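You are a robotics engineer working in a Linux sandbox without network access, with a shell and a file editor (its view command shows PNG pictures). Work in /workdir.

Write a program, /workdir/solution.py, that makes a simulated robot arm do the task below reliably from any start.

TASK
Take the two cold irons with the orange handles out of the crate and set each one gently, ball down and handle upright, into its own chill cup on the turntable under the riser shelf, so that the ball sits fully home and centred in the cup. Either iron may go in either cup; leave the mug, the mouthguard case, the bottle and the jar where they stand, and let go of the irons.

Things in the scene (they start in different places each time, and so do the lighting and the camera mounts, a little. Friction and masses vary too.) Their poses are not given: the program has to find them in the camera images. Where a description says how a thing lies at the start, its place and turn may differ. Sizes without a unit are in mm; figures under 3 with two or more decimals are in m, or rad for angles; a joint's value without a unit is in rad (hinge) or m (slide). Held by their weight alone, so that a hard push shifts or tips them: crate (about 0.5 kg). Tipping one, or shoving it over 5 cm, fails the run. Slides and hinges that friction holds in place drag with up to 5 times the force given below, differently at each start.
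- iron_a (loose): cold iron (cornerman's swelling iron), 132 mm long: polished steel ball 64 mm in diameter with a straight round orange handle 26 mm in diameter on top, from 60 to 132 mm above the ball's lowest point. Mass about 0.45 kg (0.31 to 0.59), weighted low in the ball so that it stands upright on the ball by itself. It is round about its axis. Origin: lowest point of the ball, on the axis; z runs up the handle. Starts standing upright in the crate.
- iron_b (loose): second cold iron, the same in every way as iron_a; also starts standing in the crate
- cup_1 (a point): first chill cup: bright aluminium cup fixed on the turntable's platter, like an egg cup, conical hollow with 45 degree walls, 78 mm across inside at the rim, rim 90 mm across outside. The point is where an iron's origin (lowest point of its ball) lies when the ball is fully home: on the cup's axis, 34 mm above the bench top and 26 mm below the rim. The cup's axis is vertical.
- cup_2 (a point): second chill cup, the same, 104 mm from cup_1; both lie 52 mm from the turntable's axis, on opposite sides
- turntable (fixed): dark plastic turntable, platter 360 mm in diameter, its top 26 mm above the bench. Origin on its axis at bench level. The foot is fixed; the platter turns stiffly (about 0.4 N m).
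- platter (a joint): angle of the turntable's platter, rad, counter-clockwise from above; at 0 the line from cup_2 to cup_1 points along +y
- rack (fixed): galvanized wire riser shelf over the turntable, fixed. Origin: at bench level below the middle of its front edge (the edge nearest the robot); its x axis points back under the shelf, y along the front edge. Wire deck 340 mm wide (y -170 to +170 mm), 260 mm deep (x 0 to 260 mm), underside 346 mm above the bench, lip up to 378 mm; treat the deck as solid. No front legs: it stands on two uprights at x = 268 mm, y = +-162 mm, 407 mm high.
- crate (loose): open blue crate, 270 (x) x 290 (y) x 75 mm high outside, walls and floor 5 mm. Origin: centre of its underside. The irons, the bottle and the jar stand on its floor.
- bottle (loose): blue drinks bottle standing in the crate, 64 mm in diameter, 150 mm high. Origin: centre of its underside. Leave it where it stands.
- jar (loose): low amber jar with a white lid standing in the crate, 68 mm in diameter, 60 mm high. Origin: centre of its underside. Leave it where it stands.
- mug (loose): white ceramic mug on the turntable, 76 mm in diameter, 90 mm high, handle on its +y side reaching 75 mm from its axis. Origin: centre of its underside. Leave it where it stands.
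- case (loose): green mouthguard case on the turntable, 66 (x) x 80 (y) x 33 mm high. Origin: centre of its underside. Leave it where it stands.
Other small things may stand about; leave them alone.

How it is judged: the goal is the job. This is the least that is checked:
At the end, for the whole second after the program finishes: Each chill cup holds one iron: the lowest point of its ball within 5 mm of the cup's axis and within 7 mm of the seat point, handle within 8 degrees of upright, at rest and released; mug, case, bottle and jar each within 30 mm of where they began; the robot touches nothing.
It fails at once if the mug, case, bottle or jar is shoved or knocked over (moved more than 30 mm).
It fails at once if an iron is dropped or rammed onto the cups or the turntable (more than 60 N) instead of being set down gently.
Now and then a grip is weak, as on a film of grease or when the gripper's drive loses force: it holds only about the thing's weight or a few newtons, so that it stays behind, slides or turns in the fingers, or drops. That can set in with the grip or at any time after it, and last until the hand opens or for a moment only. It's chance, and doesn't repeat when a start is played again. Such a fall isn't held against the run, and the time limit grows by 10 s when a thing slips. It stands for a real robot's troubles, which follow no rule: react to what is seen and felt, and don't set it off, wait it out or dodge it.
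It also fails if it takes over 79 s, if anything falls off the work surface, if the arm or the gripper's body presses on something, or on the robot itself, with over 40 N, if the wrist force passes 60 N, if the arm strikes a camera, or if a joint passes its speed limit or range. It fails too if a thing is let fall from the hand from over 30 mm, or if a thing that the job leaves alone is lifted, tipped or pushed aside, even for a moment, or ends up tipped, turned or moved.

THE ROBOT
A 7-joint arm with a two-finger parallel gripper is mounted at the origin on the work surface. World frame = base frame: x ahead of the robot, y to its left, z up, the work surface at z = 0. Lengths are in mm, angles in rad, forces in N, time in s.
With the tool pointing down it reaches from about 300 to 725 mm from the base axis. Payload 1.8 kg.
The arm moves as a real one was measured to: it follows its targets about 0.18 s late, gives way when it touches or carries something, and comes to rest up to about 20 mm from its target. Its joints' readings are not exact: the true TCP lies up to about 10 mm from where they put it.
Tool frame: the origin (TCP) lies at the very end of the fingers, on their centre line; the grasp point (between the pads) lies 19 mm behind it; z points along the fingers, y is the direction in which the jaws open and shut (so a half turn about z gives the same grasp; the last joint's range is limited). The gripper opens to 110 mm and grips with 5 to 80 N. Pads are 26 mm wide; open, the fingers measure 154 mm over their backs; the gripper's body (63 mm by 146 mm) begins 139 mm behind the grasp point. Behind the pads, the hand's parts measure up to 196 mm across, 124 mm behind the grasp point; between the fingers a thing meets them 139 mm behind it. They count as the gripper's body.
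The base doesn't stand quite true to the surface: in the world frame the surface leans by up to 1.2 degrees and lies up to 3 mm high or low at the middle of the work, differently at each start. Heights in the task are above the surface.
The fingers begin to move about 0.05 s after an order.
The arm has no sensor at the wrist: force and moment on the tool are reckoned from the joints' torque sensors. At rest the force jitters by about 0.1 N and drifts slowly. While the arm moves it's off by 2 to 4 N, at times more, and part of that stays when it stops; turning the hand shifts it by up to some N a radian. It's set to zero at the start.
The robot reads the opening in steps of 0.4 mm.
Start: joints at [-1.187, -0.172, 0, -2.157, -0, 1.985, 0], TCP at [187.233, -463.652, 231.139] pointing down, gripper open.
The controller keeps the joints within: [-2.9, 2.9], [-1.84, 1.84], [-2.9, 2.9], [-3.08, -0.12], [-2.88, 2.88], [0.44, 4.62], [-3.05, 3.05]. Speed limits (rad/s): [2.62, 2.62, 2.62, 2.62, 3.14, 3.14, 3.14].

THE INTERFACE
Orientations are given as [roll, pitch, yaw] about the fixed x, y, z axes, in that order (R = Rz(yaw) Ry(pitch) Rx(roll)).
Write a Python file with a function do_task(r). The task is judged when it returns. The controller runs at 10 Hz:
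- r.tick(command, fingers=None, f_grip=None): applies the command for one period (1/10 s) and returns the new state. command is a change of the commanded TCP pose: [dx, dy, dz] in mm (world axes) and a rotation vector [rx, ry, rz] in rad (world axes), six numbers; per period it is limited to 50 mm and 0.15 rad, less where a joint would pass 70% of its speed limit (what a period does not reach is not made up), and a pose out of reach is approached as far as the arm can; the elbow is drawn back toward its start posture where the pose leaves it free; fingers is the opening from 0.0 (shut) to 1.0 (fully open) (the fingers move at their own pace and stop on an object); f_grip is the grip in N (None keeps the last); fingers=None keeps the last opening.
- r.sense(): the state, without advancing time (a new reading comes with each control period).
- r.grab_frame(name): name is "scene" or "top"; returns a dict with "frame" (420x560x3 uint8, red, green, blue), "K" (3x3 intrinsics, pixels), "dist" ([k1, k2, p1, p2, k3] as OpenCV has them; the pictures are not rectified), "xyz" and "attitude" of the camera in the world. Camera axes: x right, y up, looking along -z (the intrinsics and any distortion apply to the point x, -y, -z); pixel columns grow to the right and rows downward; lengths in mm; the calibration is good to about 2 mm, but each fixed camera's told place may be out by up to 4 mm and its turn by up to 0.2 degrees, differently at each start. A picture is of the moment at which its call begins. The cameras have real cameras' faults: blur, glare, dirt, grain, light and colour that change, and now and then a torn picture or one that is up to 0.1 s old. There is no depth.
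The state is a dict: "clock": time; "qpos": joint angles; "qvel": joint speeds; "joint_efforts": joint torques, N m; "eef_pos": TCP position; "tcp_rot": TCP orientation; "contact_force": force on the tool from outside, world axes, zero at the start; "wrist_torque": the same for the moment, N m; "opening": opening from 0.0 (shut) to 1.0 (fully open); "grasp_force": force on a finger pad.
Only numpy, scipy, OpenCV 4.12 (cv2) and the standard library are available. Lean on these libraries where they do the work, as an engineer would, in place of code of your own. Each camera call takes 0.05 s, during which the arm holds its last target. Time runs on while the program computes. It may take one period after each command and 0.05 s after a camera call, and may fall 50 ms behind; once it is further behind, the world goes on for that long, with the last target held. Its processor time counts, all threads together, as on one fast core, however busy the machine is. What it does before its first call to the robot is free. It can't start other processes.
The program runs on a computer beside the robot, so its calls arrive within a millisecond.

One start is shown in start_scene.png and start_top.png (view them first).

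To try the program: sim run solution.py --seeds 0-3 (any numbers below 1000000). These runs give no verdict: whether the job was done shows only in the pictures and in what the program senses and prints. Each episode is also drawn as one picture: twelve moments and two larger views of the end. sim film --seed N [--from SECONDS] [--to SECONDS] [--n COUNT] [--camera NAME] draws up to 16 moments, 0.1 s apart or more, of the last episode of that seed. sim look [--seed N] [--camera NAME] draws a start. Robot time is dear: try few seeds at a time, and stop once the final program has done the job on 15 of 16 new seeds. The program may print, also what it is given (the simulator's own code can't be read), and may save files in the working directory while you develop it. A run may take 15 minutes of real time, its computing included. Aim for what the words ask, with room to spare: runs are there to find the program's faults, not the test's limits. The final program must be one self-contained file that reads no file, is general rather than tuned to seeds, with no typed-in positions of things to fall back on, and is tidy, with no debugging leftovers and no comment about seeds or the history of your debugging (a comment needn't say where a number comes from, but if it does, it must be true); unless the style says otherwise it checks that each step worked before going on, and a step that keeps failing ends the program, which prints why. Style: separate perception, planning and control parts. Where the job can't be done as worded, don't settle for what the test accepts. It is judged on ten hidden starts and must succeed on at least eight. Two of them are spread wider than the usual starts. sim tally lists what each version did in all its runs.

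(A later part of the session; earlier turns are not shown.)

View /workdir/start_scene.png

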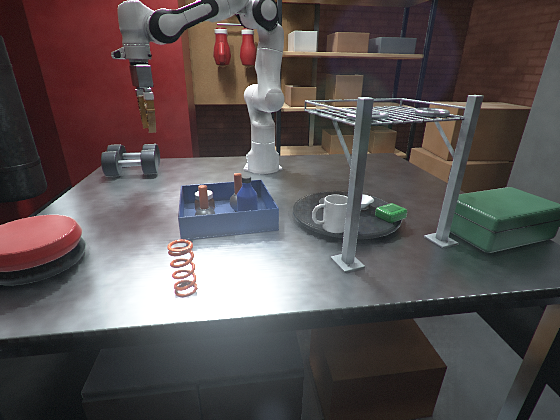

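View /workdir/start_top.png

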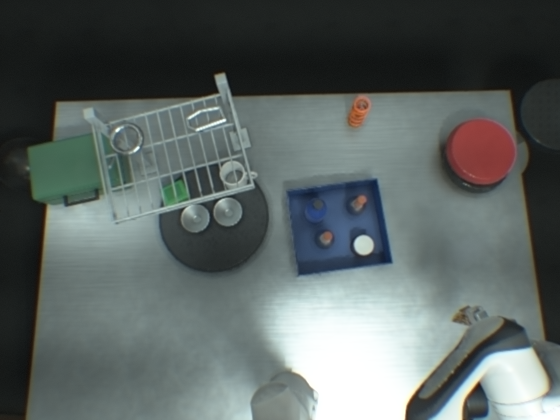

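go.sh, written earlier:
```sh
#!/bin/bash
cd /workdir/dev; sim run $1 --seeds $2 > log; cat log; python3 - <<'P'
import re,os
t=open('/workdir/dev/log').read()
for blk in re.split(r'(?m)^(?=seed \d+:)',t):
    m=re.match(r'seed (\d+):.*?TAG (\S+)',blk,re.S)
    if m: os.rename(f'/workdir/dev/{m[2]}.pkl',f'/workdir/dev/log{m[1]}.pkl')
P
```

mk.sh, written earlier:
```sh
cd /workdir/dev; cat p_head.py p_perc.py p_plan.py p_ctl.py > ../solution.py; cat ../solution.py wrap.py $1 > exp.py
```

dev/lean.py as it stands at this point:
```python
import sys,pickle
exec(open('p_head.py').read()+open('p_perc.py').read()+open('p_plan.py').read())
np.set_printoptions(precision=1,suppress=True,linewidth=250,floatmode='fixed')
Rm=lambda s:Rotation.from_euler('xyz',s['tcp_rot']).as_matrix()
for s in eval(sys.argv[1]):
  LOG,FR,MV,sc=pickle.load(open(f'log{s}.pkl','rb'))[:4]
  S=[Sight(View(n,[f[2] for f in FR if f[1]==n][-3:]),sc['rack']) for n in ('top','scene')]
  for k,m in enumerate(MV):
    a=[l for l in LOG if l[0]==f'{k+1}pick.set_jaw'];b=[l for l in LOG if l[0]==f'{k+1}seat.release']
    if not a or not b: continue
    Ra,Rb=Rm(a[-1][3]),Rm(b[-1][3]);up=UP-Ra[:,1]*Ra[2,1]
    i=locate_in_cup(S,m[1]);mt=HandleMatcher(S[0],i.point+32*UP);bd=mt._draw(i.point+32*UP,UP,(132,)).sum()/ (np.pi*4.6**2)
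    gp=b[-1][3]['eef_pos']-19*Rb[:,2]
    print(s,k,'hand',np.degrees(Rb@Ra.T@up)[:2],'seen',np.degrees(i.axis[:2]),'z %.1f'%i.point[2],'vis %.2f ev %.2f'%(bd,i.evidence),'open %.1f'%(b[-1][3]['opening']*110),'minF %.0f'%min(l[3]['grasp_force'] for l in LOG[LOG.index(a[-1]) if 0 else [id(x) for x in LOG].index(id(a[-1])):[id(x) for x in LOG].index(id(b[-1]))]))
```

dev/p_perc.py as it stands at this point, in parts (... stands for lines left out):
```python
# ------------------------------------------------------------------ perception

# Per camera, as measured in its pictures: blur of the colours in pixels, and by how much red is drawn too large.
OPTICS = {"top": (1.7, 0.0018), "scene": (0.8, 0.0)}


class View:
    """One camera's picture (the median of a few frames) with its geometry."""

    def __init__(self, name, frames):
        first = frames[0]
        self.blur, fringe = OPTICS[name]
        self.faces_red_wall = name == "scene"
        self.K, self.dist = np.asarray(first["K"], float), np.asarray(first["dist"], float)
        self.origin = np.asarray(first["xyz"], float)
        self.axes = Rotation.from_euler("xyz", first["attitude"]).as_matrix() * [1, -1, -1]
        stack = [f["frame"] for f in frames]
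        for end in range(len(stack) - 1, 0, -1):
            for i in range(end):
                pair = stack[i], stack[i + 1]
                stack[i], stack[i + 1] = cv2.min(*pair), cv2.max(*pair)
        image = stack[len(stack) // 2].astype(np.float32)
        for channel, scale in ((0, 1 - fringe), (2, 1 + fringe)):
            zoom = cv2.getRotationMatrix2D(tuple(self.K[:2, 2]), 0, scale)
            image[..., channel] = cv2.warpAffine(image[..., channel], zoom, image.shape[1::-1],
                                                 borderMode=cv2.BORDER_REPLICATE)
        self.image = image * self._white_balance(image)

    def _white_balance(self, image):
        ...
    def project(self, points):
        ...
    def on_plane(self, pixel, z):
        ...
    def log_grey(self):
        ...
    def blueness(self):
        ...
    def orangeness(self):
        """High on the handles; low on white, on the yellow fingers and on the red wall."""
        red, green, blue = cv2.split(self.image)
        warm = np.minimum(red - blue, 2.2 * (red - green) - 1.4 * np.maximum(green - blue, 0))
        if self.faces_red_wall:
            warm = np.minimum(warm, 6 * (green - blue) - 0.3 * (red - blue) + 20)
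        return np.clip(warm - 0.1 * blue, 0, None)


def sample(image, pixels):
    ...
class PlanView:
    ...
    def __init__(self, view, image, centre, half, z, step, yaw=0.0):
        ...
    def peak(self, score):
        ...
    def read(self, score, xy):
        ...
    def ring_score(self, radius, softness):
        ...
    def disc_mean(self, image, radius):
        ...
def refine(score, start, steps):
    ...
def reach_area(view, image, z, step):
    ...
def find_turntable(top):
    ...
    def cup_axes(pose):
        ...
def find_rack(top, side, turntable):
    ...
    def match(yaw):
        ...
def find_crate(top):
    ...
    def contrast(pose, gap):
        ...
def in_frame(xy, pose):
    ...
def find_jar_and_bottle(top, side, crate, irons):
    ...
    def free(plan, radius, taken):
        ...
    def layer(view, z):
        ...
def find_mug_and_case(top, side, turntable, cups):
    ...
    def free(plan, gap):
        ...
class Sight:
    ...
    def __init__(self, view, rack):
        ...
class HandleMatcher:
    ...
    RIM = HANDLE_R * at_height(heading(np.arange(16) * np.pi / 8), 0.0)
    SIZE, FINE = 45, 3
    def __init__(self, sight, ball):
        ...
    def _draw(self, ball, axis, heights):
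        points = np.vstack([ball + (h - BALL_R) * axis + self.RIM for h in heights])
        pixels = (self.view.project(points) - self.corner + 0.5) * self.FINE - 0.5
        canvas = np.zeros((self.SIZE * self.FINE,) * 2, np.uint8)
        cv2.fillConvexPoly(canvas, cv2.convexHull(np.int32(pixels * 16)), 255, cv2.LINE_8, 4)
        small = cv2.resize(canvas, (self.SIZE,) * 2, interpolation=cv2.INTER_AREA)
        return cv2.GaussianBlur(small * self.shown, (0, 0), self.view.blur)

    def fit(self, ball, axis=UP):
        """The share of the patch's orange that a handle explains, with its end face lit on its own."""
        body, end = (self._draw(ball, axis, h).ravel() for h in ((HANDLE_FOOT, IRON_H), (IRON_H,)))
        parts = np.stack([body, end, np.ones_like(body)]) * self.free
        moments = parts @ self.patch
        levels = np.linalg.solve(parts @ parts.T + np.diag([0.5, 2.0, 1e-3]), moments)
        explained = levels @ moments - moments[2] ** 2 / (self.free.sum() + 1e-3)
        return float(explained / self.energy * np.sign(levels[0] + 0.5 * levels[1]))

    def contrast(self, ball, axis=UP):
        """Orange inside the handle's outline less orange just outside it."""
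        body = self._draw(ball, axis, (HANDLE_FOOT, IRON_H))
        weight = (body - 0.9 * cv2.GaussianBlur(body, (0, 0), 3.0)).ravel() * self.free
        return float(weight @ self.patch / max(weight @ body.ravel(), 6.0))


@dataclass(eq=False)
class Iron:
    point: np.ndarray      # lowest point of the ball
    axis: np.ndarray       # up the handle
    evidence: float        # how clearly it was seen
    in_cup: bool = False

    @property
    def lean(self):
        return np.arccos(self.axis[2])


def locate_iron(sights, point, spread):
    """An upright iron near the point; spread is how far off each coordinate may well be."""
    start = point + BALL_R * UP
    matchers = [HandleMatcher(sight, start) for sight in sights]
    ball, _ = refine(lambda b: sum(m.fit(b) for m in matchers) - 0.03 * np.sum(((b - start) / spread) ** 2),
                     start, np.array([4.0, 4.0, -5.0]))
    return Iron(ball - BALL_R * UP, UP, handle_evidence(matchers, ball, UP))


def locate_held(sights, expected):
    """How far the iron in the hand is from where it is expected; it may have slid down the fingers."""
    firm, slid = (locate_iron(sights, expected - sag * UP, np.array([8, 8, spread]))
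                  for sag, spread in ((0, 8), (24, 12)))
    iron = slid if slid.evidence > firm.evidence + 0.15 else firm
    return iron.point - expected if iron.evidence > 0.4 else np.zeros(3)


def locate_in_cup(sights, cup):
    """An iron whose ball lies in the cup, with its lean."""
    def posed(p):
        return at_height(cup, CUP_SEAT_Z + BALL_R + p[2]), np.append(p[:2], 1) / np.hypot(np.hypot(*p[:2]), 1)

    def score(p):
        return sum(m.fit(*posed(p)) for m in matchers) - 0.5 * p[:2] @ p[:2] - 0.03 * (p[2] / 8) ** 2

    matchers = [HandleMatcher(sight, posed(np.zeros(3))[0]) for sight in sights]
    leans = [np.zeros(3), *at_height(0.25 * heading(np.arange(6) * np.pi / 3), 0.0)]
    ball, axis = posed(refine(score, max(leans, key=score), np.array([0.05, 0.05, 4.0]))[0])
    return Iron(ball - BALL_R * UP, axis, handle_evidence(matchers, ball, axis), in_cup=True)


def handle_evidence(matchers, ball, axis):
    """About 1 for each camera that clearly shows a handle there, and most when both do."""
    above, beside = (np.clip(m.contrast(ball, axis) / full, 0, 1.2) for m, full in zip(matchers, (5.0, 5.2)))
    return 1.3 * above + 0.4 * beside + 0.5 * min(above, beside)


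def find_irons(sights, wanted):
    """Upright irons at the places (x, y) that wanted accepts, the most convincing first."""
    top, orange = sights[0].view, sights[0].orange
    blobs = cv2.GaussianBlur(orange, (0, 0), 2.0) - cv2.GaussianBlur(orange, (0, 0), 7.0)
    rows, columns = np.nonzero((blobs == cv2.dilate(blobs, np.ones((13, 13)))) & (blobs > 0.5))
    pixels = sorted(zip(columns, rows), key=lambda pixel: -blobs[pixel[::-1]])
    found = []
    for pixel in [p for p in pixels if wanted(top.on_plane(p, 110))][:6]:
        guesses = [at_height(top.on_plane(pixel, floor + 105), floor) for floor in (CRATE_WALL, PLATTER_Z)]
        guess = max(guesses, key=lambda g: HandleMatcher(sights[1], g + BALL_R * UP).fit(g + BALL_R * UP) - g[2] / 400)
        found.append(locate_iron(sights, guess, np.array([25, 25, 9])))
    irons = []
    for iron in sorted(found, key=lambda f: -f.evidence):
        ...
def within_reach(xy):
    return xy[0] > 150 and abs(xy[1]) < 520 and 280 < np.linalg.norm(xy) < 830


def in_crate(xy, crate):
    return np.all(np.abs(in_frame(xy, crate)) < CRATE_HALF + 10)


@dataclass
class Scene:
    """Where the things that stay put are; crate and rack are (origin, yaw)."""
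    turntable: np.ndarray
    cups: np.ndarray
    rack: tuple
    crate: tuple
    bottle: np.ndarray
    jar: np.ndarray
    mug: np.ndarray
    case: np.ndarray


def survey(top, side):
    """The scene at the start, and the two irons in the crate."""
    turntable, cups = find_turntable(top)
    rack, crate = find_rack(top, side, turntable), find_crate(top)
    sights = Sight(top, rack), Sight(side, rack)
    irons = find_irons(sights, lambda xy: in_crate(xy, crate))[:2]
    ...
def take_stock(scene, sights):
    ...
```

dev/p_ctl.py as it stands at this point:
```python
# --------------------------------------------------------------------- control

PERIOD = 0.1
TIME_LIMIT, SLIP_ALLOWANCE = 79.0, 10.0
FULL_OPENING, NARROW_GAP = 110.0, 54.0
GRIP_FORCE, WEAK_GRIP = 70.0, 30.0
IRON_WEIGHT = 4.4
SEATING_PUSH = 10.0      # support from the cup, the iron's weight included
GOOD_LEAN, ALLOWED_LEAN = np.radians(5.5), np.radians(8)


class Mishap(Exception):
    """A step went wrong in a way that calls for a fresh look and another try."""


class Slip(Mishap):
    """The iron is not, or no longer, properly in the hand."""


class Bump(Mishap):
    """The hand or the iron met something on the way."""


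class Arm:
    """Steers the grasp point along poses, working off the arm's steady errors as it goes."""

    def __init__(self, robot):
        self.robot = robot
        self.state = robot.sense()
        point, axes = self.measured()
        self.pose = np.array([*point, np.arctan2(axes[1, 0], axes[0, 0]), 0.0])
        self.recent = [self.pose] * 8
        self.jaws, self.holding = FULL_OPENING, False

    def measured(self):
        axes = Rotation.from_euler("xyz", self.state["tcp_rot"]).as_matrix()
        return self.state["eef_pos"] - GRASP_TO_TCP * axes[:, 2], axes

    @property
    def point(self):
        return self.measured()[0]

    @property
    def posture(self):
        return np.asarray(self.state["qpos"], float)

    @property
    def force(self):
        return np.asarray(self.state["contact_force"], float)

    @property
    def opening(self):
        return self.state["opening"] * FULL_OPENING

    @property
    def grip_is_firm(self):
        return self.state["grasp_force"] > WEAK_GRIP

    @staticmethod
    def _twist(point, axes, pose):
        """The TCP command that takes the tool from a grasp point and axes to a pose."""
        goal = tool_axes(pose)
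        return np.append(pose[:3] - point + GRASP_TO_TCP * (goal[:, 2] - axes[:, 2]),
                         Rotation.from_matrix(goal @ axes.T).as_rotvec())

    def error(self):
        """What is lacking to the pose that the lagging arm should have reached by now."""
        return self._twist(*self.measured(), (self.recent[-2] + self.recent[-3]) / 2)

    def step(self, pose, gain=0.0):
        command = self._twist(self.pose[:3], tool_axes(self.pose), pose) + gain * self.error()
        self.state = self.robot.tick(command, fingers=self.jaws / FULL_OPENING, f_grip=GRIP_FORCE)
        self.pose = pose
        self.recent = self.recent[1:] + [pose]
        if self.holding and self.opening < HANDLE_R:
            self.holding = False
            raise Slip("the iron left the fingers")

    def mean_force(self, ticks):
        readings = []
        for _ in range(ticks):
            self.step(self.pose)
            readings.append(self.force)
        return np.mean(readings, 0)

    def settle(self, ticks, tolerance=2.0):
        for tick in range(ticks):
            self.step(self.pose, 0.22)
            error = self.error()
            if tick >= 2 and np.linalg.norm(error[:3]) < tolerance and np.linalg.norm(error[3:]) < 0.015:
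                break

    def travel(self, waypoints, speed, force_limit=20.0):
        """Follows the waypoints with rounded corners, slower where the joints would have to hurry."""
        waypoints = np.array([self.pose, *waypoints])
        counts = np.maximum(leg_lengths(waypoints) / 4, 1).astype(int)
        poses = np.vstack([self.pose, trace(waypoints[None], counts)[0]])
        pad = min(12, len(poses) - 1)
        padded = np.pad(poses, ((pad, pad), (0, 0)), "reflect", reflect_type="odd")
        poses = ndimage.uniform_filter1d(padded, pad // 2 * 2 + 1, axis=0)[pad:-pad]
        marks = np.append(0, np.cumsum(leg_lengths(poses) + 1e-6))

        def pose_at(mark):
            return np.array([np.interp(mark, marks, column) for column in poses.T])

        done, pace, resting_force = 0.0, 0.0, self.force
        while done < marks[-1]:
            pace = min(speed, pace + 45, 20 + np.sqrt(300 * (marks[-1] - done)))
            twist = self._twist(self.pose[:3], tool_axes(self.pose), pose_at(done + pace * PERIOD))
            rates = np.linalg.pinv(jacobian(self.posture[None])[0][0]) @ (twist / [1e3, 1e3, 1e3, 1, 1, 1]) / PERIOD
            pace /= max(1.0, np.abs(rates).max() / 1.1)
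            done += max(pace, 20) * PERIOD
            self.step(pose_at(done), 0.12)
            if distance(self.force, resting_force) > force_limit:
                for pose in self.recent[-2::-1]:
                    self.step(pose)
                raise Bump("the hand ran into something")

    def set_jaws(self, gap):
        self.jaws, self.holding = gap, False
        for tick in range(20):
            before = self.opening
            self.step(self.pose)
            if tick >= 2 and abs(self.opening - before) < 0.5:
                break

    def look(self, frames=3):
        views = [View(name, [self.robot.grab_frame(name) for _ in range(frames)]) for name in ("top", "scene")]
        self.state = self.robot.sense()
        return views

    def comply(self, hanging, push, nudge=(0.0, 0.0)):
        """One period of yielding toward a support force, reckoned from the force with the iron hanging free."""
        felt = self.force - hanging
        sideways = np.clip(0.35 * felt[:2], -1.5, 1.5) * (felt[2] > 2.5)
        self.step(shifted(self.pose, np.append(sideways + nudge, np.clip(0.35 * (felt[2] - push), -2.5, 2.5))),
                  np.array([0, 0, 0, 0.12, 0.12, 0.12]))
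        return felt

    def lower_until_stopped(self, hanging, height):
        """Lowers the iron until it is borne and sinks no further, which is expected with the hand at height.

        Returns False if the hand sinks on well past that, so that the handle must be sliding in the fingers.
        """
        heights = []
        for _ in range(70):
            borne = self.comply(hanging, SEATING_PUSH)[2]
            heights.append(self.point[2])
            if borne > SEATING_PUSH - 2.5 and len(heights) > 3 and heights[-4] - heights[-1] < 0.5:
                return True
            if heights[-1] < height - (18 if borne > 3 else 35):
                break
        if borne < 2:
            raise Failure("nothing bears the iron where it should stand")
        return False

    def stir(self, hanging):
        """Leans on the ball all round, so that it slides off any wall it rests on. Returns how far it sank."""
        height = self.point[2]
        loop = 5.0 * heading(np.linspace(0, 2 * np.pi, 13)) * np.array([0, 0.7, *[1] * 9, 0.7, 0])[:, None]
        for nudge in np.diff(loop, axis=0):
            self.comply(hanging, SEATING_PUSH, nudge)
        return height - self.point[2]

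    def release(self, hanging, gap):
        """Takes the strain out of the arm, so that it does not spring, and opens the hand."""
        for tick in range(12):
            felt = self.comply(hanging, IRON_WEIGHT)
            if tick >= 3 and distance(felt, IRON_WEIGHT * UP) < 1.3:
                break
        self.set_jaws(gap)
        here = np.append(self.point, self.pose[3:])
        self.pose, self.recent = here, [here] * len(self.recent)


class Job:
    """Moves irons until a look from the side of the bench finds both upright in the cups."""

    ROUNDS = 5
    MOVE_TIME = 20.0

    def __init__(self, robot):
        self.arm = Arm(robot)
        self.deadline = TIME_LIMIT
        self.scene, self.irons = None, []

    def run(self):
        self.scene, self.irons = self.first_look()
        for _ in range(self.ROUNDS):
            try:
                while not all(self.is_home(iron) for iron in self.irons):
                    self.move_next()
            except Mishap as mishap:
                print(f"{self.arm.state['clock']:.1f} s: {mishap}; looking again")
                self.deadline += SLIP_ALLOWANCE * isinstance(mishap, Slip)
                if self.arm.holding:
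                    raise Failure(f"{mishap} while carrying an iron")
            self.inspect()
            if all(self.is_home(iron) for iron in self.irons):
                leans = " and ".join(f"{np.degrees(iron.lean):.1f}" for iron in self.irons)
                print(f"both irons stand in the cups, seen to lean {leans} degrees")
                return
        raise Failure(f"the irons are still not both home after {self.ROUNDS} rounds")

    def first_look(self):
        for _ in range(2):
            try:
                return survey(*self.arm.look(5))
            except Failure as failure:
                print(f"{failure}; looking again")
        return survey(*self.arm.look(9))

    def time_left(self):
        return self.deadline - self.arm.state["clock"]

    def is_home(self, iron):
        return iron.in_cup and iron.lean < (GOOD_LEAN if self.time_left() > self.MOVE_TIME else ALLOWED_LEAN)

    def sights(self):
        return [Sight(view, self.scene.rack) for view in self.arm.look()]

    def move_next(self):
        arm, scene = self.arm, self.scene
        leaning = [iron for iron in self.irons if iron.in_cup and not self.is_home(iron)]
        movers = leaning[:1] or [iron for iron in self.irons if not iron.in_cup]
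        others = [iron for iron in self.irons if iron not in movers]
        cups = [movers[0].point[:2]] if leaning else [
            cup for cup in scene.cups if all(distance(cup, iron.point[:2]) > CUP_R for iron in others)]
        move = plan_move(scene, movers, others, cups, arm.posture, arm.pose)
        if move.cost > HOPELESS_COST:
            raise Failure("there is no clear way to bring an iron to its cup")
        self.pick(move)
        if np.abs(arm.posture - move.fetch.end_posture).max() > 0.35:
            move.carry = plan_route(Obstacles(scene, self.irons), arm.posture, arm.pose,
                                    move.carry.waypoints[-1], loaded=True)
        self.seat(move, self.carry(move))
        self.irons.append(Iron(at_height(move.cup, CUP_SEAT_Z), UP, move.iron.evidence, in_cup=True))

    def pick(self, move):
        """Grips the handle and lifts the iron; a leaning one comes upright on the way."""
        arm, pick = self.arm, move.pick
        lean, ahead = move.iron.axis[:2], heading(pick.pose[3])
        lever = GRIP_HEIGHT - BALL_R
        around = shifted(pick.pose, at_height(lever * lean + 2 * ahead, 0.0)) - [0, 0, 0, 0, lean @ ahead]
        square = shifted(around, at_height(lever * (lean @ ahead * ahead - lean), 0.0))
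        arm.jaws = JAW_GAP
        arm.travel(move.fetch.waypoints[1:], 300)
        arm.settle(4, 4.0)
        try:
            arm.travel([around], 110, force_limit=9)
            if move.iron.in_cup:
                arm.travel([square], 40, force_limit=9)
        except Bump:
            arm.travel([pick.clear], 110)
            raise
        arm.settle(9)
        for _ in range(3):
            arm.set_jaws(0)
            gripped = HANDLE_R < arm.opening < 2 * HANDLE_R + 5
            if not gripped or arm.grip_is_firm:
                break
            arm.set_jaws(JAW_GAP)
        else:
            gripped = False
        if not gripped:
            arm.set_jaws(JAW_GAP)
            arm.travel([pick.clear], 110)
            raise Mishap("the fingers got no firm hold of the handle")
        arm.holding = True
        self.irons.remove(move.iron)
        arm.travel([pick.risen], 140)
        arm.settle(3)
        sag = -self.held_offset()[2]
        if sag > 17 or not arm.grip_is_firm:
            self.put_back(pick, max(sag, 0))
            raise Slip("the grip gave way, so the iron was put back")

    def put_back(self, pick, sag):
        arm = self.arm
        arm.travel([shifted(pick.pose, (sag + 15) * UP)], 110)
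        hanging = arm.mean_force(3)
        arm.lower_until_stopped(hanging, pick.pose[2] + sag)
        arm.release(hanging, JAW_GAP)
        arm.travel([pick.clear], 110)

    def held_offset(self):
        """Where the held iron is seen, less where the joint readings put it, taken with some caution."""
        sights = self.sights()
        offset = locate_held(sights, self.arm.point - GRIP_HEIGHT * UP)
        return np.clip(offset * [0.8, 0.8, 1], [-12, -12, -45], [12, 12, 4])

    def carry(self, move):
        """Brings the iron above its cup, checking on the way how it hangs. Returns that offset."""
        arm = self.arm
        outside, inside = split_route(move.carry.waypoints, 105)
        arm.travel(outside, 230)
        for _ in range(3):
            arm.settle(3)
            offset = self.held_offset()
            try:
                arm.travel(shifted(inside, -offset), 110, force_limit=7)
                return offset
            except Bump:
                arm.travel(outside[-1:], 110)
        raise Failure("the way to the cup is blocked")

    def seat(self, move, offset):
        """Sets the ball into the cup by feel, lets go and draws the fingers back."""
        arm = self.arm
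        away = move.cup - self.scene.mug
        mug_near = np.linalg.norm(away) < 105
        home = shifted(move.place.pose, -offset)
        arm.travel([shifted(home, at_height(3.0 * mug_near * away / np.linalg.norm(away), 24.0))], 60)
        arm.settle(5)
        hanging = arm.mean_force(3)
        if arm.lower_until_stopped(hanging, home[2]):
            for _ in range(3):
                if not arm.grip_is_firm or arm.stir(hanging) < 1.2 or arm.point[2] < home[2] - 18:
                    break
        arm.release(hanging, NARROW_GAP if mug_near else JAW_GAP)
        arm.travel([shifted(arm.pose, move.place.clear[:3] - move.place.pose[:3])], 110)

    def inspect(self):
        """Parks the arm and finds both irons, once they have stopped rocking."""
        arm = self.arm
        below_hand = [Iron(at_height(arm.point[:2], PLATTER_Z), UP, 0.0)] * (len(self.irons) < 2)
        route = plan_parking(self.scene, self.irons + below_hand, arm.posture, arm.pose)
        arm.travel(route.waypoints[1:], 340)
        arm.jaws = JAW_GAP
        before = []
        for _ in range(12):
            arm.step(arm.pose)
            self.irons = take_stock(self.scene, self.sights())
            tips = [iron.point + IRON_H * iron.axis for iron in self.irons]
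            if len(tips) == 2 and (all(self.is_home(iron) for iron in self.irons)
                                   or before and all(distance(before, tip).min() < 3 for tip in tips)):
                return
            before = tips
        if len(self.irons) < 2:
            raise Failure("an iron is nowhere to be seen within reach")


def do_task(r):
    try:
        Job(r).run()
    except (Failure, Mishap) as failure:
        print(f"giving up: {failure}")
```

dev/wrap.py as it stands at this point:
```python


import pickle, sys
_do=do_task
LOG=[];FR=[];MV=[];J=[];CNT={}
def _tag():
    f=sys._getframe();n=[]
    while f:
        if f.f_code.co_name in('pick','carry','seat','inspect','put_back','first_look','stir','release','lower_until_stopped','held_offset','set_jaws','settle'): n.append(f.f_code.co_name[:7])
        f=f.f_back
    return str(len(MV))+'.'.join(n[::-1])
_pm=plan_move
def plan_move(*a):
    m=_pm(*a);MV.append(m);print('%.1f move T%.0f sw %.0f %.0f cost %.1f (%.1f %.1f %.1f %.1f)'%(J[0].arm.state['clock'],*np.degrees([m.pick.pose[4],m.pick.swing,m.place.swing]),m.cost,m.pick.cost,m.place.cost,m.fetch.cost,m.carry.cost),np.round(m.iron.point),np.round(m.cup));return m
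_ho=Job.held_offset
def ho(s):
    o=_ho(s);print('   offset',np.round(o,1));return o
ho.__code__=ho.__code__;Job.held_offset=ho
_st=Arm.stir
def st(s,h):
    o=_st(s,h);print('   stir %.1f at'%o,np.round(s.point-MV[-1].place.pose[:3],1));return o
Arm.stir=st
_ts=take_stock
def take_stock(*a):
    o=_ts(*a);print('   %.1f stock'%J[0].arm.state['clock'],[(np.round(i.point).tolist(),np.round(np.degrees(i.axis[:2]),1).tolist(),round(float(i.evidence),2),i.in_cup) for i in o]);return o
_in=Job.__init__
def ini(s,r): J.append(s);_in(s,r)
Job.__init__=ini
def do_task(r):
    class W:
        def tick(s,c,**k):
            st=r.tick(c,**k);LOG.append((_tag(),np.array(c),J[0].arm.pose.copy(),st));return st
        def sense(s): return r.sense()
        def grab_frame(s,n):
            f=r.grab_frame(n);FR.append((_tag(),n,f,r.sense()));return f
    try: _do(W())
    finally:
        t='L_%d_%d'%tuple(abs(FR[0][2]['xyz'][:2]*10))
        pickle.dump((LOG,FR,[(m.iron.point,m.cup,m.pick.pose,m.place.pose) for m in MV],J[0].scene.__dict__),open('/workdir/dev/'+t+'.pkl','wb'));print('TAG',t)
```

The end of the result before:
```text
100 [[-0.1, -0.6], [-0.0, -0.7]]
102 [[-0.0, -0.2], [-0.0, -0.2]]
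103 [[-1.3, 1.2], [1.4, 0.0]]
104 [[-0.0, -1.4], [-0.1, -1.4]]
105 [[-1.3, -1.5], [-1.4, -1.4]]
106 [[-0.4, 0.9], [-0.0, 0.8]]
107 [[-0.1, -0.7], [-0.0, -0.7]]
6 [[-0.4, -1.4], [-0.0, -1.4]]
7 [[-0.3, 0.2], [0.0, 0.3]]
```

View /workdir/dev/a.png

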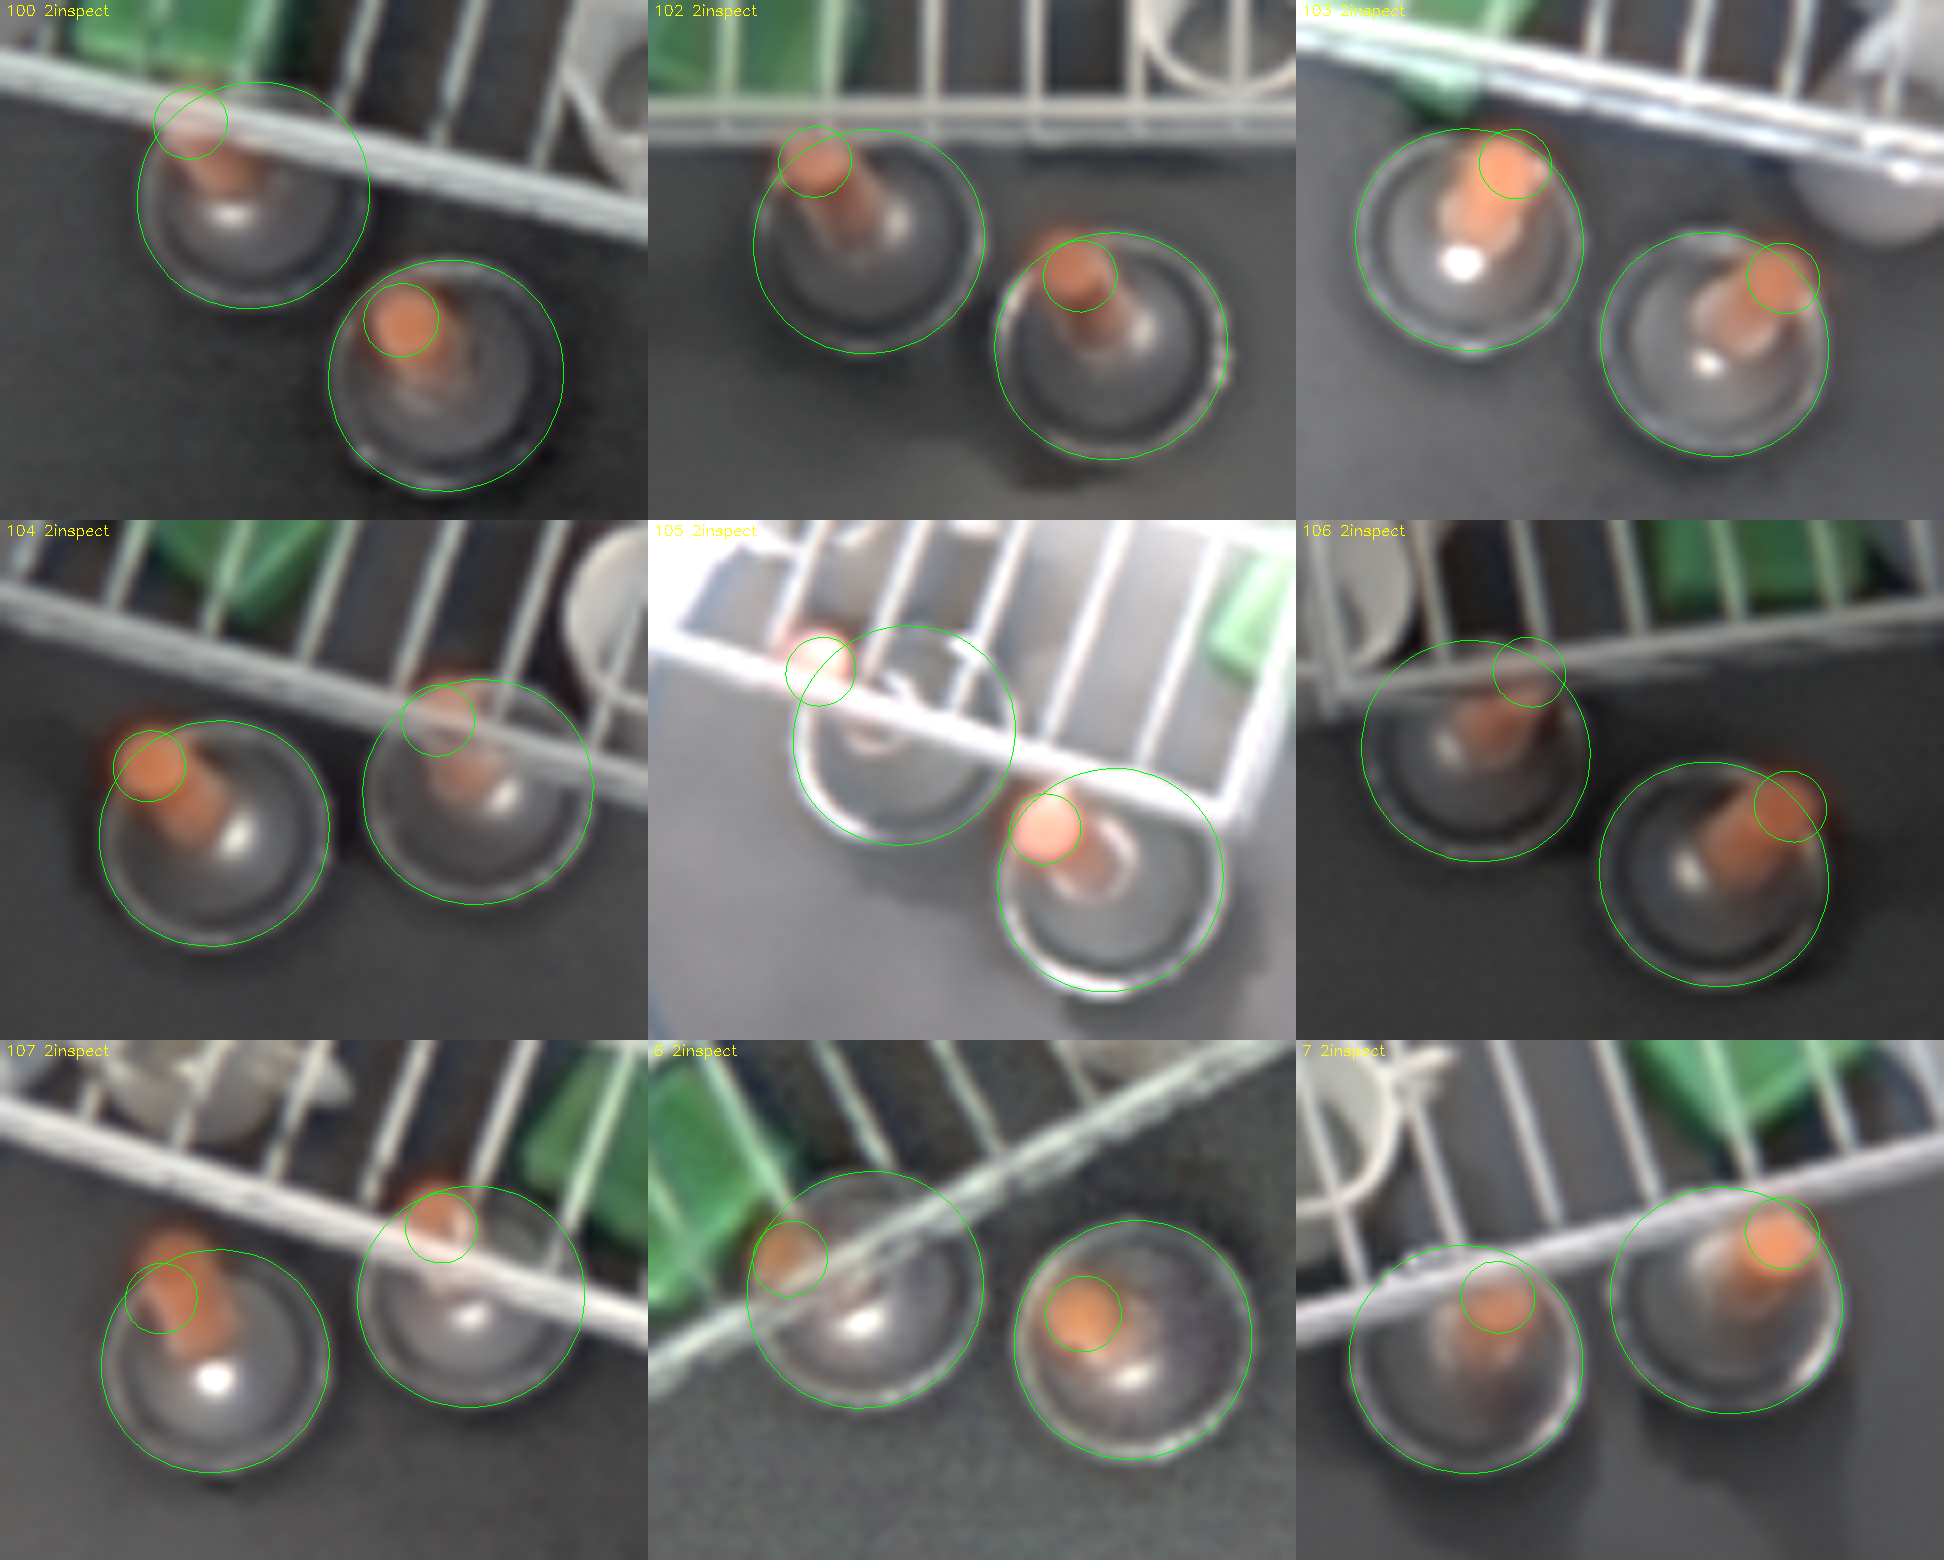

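```bash
cd /workdir/dev; cat > lean2.py <<'E'
import sys,pickle,time
exec(open('p_head.py').read()+open('p_perc.py').read()+open('p_plan.py').read())
np.set_printoptions(precision=1,suppress=True,linewidth=250,floatmode='fixed')
D=[]
for s in [2,3,4,5,6,7,8,*range(100,108)]:
  LOG,FR,MV,sc=pickle.load(open(f'log{s}.pkl','rb'))[:4]
  t='park' if s<4 else '2inspect'
  S=[Sight(View(n,[f[2] for f in FR if f[1]==n and f[0]==t][-3:]),sc['rack']) for n in ('top','scene')]
  for k in (0,1): D.append((s,k,S,MV[k][1]))
def est(S,cup,foot,ratio,ridge,prior,shown,wmask,lin):
    ball=at_height(cup,66.);A,B=[HandleMatcher(x,ball) for x in S]
    A.shown=(shown+(1-shown)*A.free.reshape(45,45))/255
    w=wmask+(1-wmask)*A.free
    y=A.patch if not lin else ((A.patch+8**.5)**2-8)/10
    en=w@(y-np.median(y))**2+150
    def topfit(ax):
        body,end=(A._draw(ball,ax,h).ravel() for h in ((foot,IRON_H),(IRON_H,)))
        P=np.stack([body+ratio*end,end,np.ones_like(body)]);m=(P*w)@y
        l=np.linalg.solve((P*w)@P.T+np.diag([.5,ridge,1e-3]),m)
        return (l@m-m[2]**2/w.sum())/en
    axis=lambda p:np.append(p[:2],1)/np.hypot(np.hypot(*p[:2]),1)
    sc=lambda p:topfit(axis(p))+B.fit(ball+[0,p[2],p[3]]-65*(axis(p)-UP),axis(p))-prior*p[:2]@p[:2]
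    best=max([np.zeros(4)]+[np.array([*(.22*heading(a)),22*np.sin(a)*.65,0]) for a in np.arange(6)*np.pi/3],key=sc)
    for _ in range(2): best,_=refine(sc,best,np.array([.05,.05,3,3]))
    return np.degrees(best[:2])
real={(4,0):(-11.5,-5),(107,1):(8,-2)}
for par in [(61,0,2,.5,.3,0,0),(61,.4,30,.5,.3,0,0),(50,.4,30,.5,.3,0,0),(50,.4,30,.5,.5,.3,0),(50,.4,30,.5,.5,.3,1),(45,.5,30,.5,.4,.5,1),(55,.3,10,.5,.6,.5,1),(50,.4,30,.5,.7,1,1)]:
    E=np.array([est(S,c,*par)-real.get((s,k),(0,0)) for s,k,S,c in D]);n=np.linalg.norm(E,axis=1)
    print(par,'mean',E.mean(0),'sd',E.std(0),'worst',[(D[i][:2],E[i]) for i in np.argsort(-n)[:4]],'real',[E[i] for i,d in enumerate(D) if d[:2] in real])
E
python3 lean2.py | sed 's/array//g'
```

```text
(61, 0, 2, 0.5, 0.3, 0, 0) mean [0.3 0.6] sd [1.6 1.0] worst [((107, 0), ([3.9, 2.0])), ((102, 1), ([2.8, 2.7])), ((104, 0), ([ 3.0, -1.1])), ((100, 0), ([0.9, 3.0]))] real [([1.2, 0.3]), ([-0.1,  0.3])]
(61, 0.4, 30, 0.5, 0.3, 0, 0) mean [0.2 0.6] sd [1.5 1.0] worst [((102, 1), ([2.9, 2.7])), ((107, 0), ([3.3, 2.0])), ((5, 0), ([-2.9,  0.3])), ((6, 0), ([-2.7, -0.5]))] real [([0.3, 0.1]), ([-0.7, -0.1])]
(50, 0.4, 30, 0.5, 0.3, 0, 0) mean [0.1 0.7] sd [1.7 1.2] worst [((107, 0), ([3.9, 1.7])), ((100, 0), ([0.8, 3.9])), ((102, 1), ([2.6, 2.8])), ((104, 0), ([ 3.6, -1.0]))] real [([0.5, 0.4]), ([-0.6, -0.2])]
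(50, 0.4, 30, 0.5, 0.5, 0.3, 0) mean [-0.1  0.7] sd [2.2 0.9] worst [((106, 0), ([-5.1,  1.8])), ((107, 0), ([4.4, 1.8])), ((3, 0), ([-4.4,  1.2])), ((104, 0), ([ 3.7, -1.1]))] real [([0.5, 0.4]), ([-0.1,  0.0])]
(50, 0.4, 30, 0.5, 0.5, 0.3, 1) mean [-0.4  0.7] sd [2.2 1.0] worst [((106, 0), ([-5.8,  2.8])), ((3, 0), ([-4.9,  1.7])), ((100, 0), ([-4.0, -1.4])), ((107, 0), ([3.8, 1.9]))] real [([0.0, 0.2]), ([-1.3, -0.4])]
(45, 0.5, 30, 0.5, 0.4, 0.5, 1) mean [-0.6  0.6] sd [2.2 1.2] worst [((106, 0), ([-6.4,  3.0])), ((3, 0), ([-5.0,  2.1])), ((100, 0), ([-4.5, -2.5])), ((107, 0), ([3.8, 1.9]))] real [([0.1, 0.2]), ([-1.3, -0.4])]
(55, 0.3, 10, 0.5, 0.6, 0.5, 1) mean [-0.5  0.7] sd [2.3 1.1] worst [((106, 0), ([-6.4,  3.2])), ((3, 0), ([-5.6,  2.3])), ((107, 0), ([4.2, 1.8])), ((100, 0), ([-4.0, -1.4]))] real [([0.3, 0.5]), ([-0.8, -0.1])]
(50, 0.4, 30, 0.5, 0.7, 1, 1) mean [-0.5  0.6] sd [2.7 1.2] worst [((106, 0), ([-7.1,  3.2])), ((100, 0), ([-6.1, -3.0])), ((3, 0), ([-6.2,  2.2])), ((107, 0), ([4.9, 1.7]))] real [([0.0, 0.2]), ([-1.4, -0.4])]
```

```bash
cd /workdir/dev; python3 - <<'E'
s=open('p_perc.py').read()
a=s.index("# Per camera");b=s.index("class View")
s=s[:a]+'''@dataclass
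class Optics:
    """How a camera shows colour, as measured in its pictures."""
    blur: float            # pixels
    fringe: float          # share by which red is drawn too large and blue too small
    end_gain: float        # how much stronger a handle's end face shows than its side
    end_trust: float       # how firmly a fit holds to end_gain
    faces_red_wall: bool


OPTICS = {"top": Optics(1.7, 0.0018, 0.4, 30.0, False), "scene": Optics(0.8, 0.0, 0.0, 2.0, True)}


'''+s[b:]
s=s.replace('''        self.blur, fringe = OPTICS[name]
        self.faces_red_wall = name == "scene"
''','''        self.optics = OPTICS[name]
''').replace("((0, 1 - fringe), (2, 1 + fringe))","((0, 1 - self.optics.fringe), (2, 1 + self.optics.fringe))").replace("self.faces_red_wall","self.optics.faces_red_wall").replace("self.view.blur","self.view.optics.blur")
s=s.replace("np.stack([body, end, np.ones_like(body)])","np.stack([body + optics.end_gain * end, end, np.ones_like(body)])").replace("np.diag([0.5, 2.0, 1e-3])","np.diag([0.5, optics.end_trust, 1e-3])").replace('''lit on its own."""
''','''lit on its own."""
        optics = self.view.optics
''')
a=s.index("def locate_in_cup");b=s.index("def handle_evidence")
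s=s[:a]+'''def locate_in_cup(sights, cup):
    """An iron whose ball lies in the cup, with its lean.

    The cameras disagree about places by some mm, so the handle may shift in the
    side picture, where only its direction counts.
    """
    ball = at_height(cup, CUP_SEAT_Z + BALL_R)
    above, beside = (HandleMatcher(sight, ball) for sight in sights)

    def posed(p):
        axis = np.append(p[:2], 1) / np.hypot(np.hypot(*p[:2]), 1)
        return axis, ball + [0, p[2], p[3]] - 65 * (axis - UP)

    def score(p):
        axis, side_ball = posed(p)
        return (above.fit(ball, axis) + beside.fit(side_ball, axis)
                - 0.5 * p[:2] @ p[:2] - 0.01 * np.sum(((side_ball - ball) / 10) ** 2))

    leans = [np.zeros(2), *(0.22 * heading(np.arange(6) * np.pi / 3))]
    best = max((np.array([*lean, 65 * lean[1], 0]) for lean in leans), key=score)
    for _ in range(2):
        best, _ = refine(score, best, np.array([0.05, 0.05, 3, 3]))
    axis, side_ball = posed(best)
    return Iron(ball - BALL_R * UP, axis, handle_evidence(above.contrast(ball, axis), beside.contrast(side_ball, axis)),
                in_cup=True)


'''+s[b:]
s=s.replace("def handle_evidence(matchers, ball, axis):","def handle_evidence(top_contrast, side_contrast):").replace('''    """About 1 for each camera that clearly shows a handle there, and most when both do."""
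    above, beside = (np.clip(m.contrast(ball, axis) / full, 0, 1.2) for m, full in zip(matchers, (5.0, 5.2)))''','''    """About 2 where both cameras clearly show a handle, near 0 where neither does."""
    above, beside = np.clip([top_contrast / 5.0, side_contrast / 5.2], 0, 1.2)''').replace("handle_evidence(matchers, ball, UP)","handle_evidence(*(m.contrast(ball) for m in matchers))")
open('p_perc.py','w').write(s)

s=open('p_ctl.py').read()
s=s.replace("GRIP_FORCE, WEAK_GRIP = 70.0","GRIP_FORCE, WEAK_GRIP = 80.0").replace("SEATING_PUSH = 10.0 ","SEATING_PUSH = 9.5  ")
a=s.index("    def set_jaws");b=s.index("    def look(")
s=s[:a]+'''    def set_jaws(self, gap):
        """Opens at once, but closes in steps so as not to knock the handle."""
        self.holding = False
        while gap < self.jaws and self.jaws > 2 * HANDLE_R:
            self.jaws = max(self.jaws - 10, gap)
            self.step(self.pose)
        self.jaws = gap
        for tick in range(20):
            before = self.opening
            self.step(self.pose)
            if tick >= 1 and abs(self.opening - before) < 0.5:
                break

'''+s[b:]
a=s.index("    def comply");b=s.index("class Job")
s=s[:a]+'''
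class Setdown:
    """Sets the held iron down by feel. Forces are reckoned from the reading with the iron hanging free."""

    def __init__(self, arm):
        self.arm = arm
        self.hanging = arm.mean_force(3)
        self.touched = False
        self.rest = None       # where the hand was when the iron first came to rest

    def _yield(self, push, nudge=(0.0, 0.0)):
        """One period of moving toward an upward support of push and no sideways force."""
        arm = self.arm
        felt = arm.force - self.hanging
        self.touched |= felt[2] > 2.5
        sideways = np.clip(0.35 * felt[:2], -1.5, 1.5) * self.touched
        if self.rest is not None:
            # On the cone's wall the ball goes sideways only as far as it sinks; more is the handle turning.
            moved = arm.point - self.rest
            way = np.linalg.norm(moved[:2]) + 1e-6
            sideways -= 0.6 * max(way - 1.5 + min(moved[2], 0), 0) * moved[:2] / way
        down = np.clip(0.45 * (felt[2] - push), -2.5, 2.5)
        steer = 0.12 * np.array([not self.touched, not self.touched, 0, 1, 1, 1])
        arm.step(shifted(arm.pose, np.append(sideways + nudge, down)), steer)
        return felt

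    def lower(self, height):
        """Lowers the iron until it is borne and sinks no further, which is expected with the hand at height.

        Returns False if the hand sinks on well past that, so that the handle must be sliding in the fingers.
        """
        heights = []
        for _ in range(70):
            borne = self._yield(SEATING_PUSH)[2]
            heights.append(self.arm.point[2])
            self.rest = None
            if borne > SEATING_PUSH - 2.5 and len(heights) > 3 and heights[-4] - heights[-1] < 0.5:
                self.rest = self.arm.point
                return True
            if heights[-1] < height - (18 if borne > 3 else 35):
                break
        if borne < 2:
            raise Failure("nothing bears the iron where it should stand")
        return False

    def stir(self):
        """Leans on the ball all round, so that it slides off any wall it rests on. Returns how far it sank."""
        height = self.arm.point[2]
        loop = 5.0 * heading(np.linspace(0, 2 * np.pi, 13)) * np.array([0, 0.7, *[1] * 9, 0.7, 0])[:, None]
        for nudge in np.diff(loop, axis=0):
            self._yield(SEATING_PUSH, nudge)
        return height - self.arm.point[2]

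    def release(self, gap):
        """Takes the strain out of the arm, so that it does not spring, and opens the hand."""
        for tick in range(12):
            felt = self._yield(IRON_WEIGHT)
            if tick >= 3 and distance(felt, IRON_WEIGHT * UP) < 1.3:
                break
        self.arm.set_jaws(gap)
        self.arm.adopt_position()


'''.replace("            self.rest = None\n","")+s[b:]
s=s.replace('''    def mean_force''','''    def adopt_position(self):
        """Takes the place where the hand now is as the intended one."""
        self.pose = np.append(self.point, self.pose[3:])
        self.recent = [self.pose] * len(self.recent)

    def mean_force''')
s=s.replace('''        hanging = arm.mean_force(3)
        arm.lower_until_stopped(hanging, pick.pose[2] + sag)
        arm.release(hanging, JAW_GAP)
''','''        setdown = Setdown(arm)
        setdown.lower(pick.pose[2] + sag)
        setdown.release(JAW_GAP)
''').replace('''        hanging = arm.mean_force(3)
        if arm.lower_until_stopped(hanging, home[2]):''','''        setdown = Setdown(arm)
        if setdown.lower(home[2]):''').replace("arm.stir(hanging)","setdown.stir()").replace("arm.release(hanging, NARROW","setdown.release(NARROW")
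s=s.replace("    MOVE_TIME = 20.0\n","    MOVE_TIME, INSPECT_TIME = 16.0, 6.5\n")
s=s.replace("self.time_left() > self.MOVE_TIME else ALLOWED_LEAN)","roomy else ALLOWED_LEAN)").replace('''    def is_home(self, iron):
''','''    def is_home(self, iron):
        """A slight lean is worth correcting only while there is ample time."""
        roomy = self.time_left() > self.MOVE_TIME + self.INSPECT_TIME + 3
''')
s=s.replace('''        leaning = [iron for''','''        if self.time_left() < self.MOVE_TIME - 2:
            raise Failure("there is no time left to move an iron")
        leaning = [iron for''')
s=s.replace('''            self.inspect()
''','''            if self.time_left() < self.INSPECT_TIME:
                raise Failure("there is no time left to check the irons")
            self.inspect()
''')
open('p_ctl.py','w').write(s)
s=open('wrap.py').read().replace("Arm.stir","Setdown.stir").replace("def st(s,h)","def st(s)").replace("_st(s,h)","_st(s)").replace("s.point-MV","s.arm.point-MV").replace("'lower_until_stopped'","'lower'")
open('wrap.py','w').write(s)
E
sh mk.sh; ./go.sh exp.py 103-110 | grep -v -E 'TAG|drawn|printed'; sim tally | tail -5
```

```text
seed 103: ran (46.78 s, 1.28 s of it while the program computed)
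  peaks (forces smoothed over 0.04 s; joint_speed as a share of its limit): {'wrist_N': 8.27, 'joint_speed': 0.37}
    0.5 move T50 sw 36 24 cost 3.1 (0.5 0.4 1.3 0.9) [439. 234.   4.] [ 624. -185.]
       offset [-3.6  0.3 -1.9]
       offset [-0.6  0.2 -7.5]
       stir 0.2 at [ 4.3 -7.1  9.8]
    22.1 move T40 sw 36 36 cost 2.4 (0.3 0.5 0.7 0.9) [554. 262.   4.] [ 581. -279.]
       offset [-2.7  3.9  2.1]
       offset [-1.   3.7 -0.3]
       stir 0.4 at [-0.2 -8.  -3.4]
       45.4 stock [([624.0, -185.0, 34.0], [-1.4, 0.3], 2.17, True), ([581.0, -279.0, 34.0], [0.2, 2.1], 2.0, True)]
    both irons stand in the cups, seen to lean 1.4 and 2.1 degrees
seed 104: ran (47.03 s, 1.43 s of it while the program computed)
  peaks (forces smoothed over 0.04 s; joint_speed as a share of its limit): {'wrist_N': 7.94, 'joint_speed': 0.35}
    0.5 move T50 sw -48 -48 cost 2.9 (0.7 0.6 0.6 1.0) [ 481. -166.    3.] [612. 159.]
       offset [-7.6 -0.7 -0.4]
       offset [-7.5 -0.1 -1.6]
       stir 0.0 at [12.6  2.   1.3]
    20.2 move T30 sw -96 -48 cost 4.1 (0.7 0.5 1.0 1.6) [ 562. -276.    2.] [593. 261.]
       offset [-1.9  4.   1.9]
       offset [-9.1  0.4 -1.4]
       stir 0.2 at [13.5  0.   1.6]
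       45.6 stock [([593.0, 261.0, 34.0], [1.3, -0.3], 2.59, True), ([612.0, 159.0, 34.0], [1.8, -0.9], 2.02, True)]
    both irons stand in the cups, seen to lean 1.4 and 2.0 degrees
seed 105: ran (47.76 s, 2.26 s of it while the program computed)
  peaks (forces smoothed over 0.04 s; joint_speed as a share of its limit): {'wrist_N': 10.02, 'joint_speed': 0.43}
    0.5 move T45 sw 48 -36 cost 5.7 (0.4 0.4 0.9 1.6) [ 472. -120.   12.] [617. 348.]
       offset [-0.7  2.4  3.9]
       offset [-6.2 -3.1  1.6]
       stir 3.5 at [4.4 0.2 8.1]
       stir 0.1 at [4.9 0.3 8. ]
    22.6 move T35 sw -72 -48 cost 3.0 (0.4 0.3 1.0 1.2) [ 541. -198.   12.] [556. 264.]
       offset [2.3 5.8 0.3]
       offset [-0.6  3.4  0.7]
       stir 0.3 at [ 2.7 -2.5  8.3]
       46.3 stock [([617.0, 348.0, 34.0], [2.0, 0.3], 2.42, True), ([556.0, 264.0, 34.0], [1.4, 1.2], 2.37, True)]
    both irons stand in the cups, seen to lean 2.0 and 1.8 degrees
seed 106: ran (50.33 s, 2.33 s of it while the program computed)
  peaks (forces smoothed over 0.04 s; joint_speed as a share of its limit): {'wrist_N': 8.34, 'joint_speed': 0.34}
    0.5 move T55 sw 84 60 cost 4.7 (0.7 0.9 1.6 1.5) [532. 295.   7.] [ 647. -235.]
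       offset [-0.6 -1.5  4. ]
       offset [-5.4  1.4  4. ]
       stir 0.2 at [ 6.2  0.5 -2.9]
    25.2 move T30 sw 36 36 cost 2.6 (0.2 0.2 0.8 1.4) [436. 274.   7.] [ 600. -327.]
       offset [-6.1  0.4  0.9]
       offset [-6.9  3.1  0.8]
       stir 0.1 at [ 5.9 -3.4 -1.7]
       48.9 stock [([600.0, -327.0, 34.0], [0.2, 1.2], 2.35, True), ([647.0, -235.0, 34.0], [-2.1, -0.3], 2.14, True)]
    both irons stand in the cups, seen to lean 1.2 and 2.1 degrees
seed 107: ran (47.66 s, 1.36 s of it while the program computed)
  peaks (forces smoothed over 0.04 s; joint_speed as a share of its limit): {'wrist_N': 7.14, 'joint_speed': 0.47}
    0.5 move T50 sw -48 -36 cost 3.1 (0.8 0.4 0.5 1.3) [ 476. -298.    4.] [622. 150.]
       offset [-3.5  2.2  1. ]
       offset [-6.7 -1.6 -0.1]
       stir 0.1 at [13.5  6.1 -3.3]
    21.2 move T30 sw -72 -48 cost 3.4 (0.3 0.3 1.2 1.6) [ 567. -310.    3.] [594. 250.]
       offset [-8.8  0.6  0.7]
       offset [-7.2 -1.6  1.9]
       stir 0.1 at [10.7  8.  -6.2]
       46.2 stock [([622.0, 150.0, 34.0], [2.5, 0.7], 2.45, True), ([594.0, 250.0, 34.0], [1.7, 1.1], 2.34, True)]
    both irons stand in the cups, seen to lean 2.6 and 2.0 degrees
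seed 108: ran (45.05 s, 1.35 s of it while the program computed)
  peaks (forces smoothed over 0.04 s; joint_speed as a share of its limit): {'wrist_N': 9.03, 'joint_speed': 0.43}
    0.5 move T45 sw -36 -36 cost 3.2 (0.3 0.3 0.6 1.9) [ 602. -341.    9.] [613. 119.]
       offset [-0.6  1.7 -1. ]
       offset [-4.1 -1.7 -2. ]
       stir 0.9 at [ 4.1  6.  10.6]
    20.0 move T35 sw -36 -36 cost 2.5 (0.2 0.2 0.7 1.3) [ 561. -254.    9.] [637. 220.]
       offset [-1.1  1.2  0.8]
       offset [-2.1 -1.5 -1.8]
       stir 0.3 at [3.8 3.  7.9]
       43.6 stock [([637.0, 220.0, 34.0], [0.9, -0.6], 1.79, True), ([613.0, 119.0, 34.0], [2.9, 1.4], 1.29, True)]
    both irons stand in the cups, seen to lean 1.1 and 3.2 degrees
seed 109: ran (69.86 s, 2.96 s of it while the program computed)
  peaks (forces smoothed over 0.04 s; joint_speed as a share of its limit): {'wrist_N': 10.88, 'joint_speed': 0.68}
    0.5 move T55 sw -48 0 cost 4.7 (0.5 1.0 1.2 1.8) [481. 369.  -1.] [ 682. -165.]
       offset [-4.1 -1.1 -1.3]
       offset [-7.9 -5.5  0.2]
       stir 0.3 at [9.  9.6 6.9]
    24.1 move T25 sw 0 24 cost 3.1 (0.7 0.1 1.5 0.7) [600. 234.  -1.] [ 587. -122.]
       offset [0. 0. 0.]
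       offset [-5.6 -3.3  1.1]
       stir 2.2 at [21.2  7.8 -2.9]
       stir -0.3 at [19.3  6.9 -2.6]
       48.1 stock [([587.0, -122.0, 34.0], [9.1, 2.1], 2.64, True), ([682.0, -165.0, 34.0], [-1.5, -1.3], 2.5, True)]
       48.6 stock [([587.0, -122.0, 34.0], [9.2, 2.1], 2.64, True), ([682.0, -165.0, 34.0], [-1.0, -1.0], 2.49, True)]
    48.6 move T25 sw 24 24 cost 1.5 (0.1 0.1 1.0 0.2) [ 587. -122.   34.] [ 587. -122.]
       offset [-4.6  0.6  1. ]
       offset [-5.   4.5  1.6]
       stir 2.5 at [2.7 2.3 4.4]
       stir -0.0 at [3.5 2.1 4.4]
       68.4 stock [([587.0, -122.0, 34.0], [-3.7, -0.9], 2.47, True), ([682.0, -165.0, 34.0], [-1.0, -2.9], 2.43, True)]
    both irons stand in the cups, seen to lean 3.8 and 3.0 degrees
seed 110: ran (52.71 s, 3.41 s of it while the program computed)
  peaks (forces smoothed over 0.04 s; joint_speed as a share of its limit): {'wrist_N': 7.66, 'joint_speed': 0.44}
    0.5 move T40 sw 84 48 cost 5.6 (0.7 1.0 1.7 2.0) [479. 346.  -2.] [ 445. -147.]
       offset [0. 0. 0.]
       offset [-11.4  -0.9   0.3]
       stir 0.0 at [18.1  4.4 -8.6]
    26.1 move T40 sw 24 48 cost 19.9 (1.1 0.4 5.8 12.5) [497. 235.  -2.] [ 468. -248.]
       offset [-6.3  1.5  0.4]
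       offset [-5.1  3.5  2.7]
       stir 0.1 at [  4.8  -4.4 -14.1]
       51.2 stock [([445.0, -147.0, 34.0], [2.6, 1.5], 1.94, True), ([468.0, -248.0, 34.0], [-1.8, 0.0], 1.06, True)]
    both irons stand in the cups, seen to lean 3.0 and 1.8 degrees
8 run
version 6, exp.py: 1 runs, on seeds 4; peak wrist force 9 N, highest fall 0 mm, largest shift of a thing to be left alone 0 mm
version 7, exp.py: 3 runs, on seeds 6-8; peak wrist force 10 N, highest fall 0 mm, largest shift of a thing to be left alone 0 mm
version 8, exp.py: 8 runs, on seeds 100-107; peak wrist force 9 N, highest fall 0 mm, largest shift of a thing to be left alone 0 mm
version 9, exp.py: 8 runs, on seeds 103-110; peak wrist force 11 N, highest fall 0 mm, largest shift of a thing to be left alone 0 mm
The program as it stands hasn't run.
```

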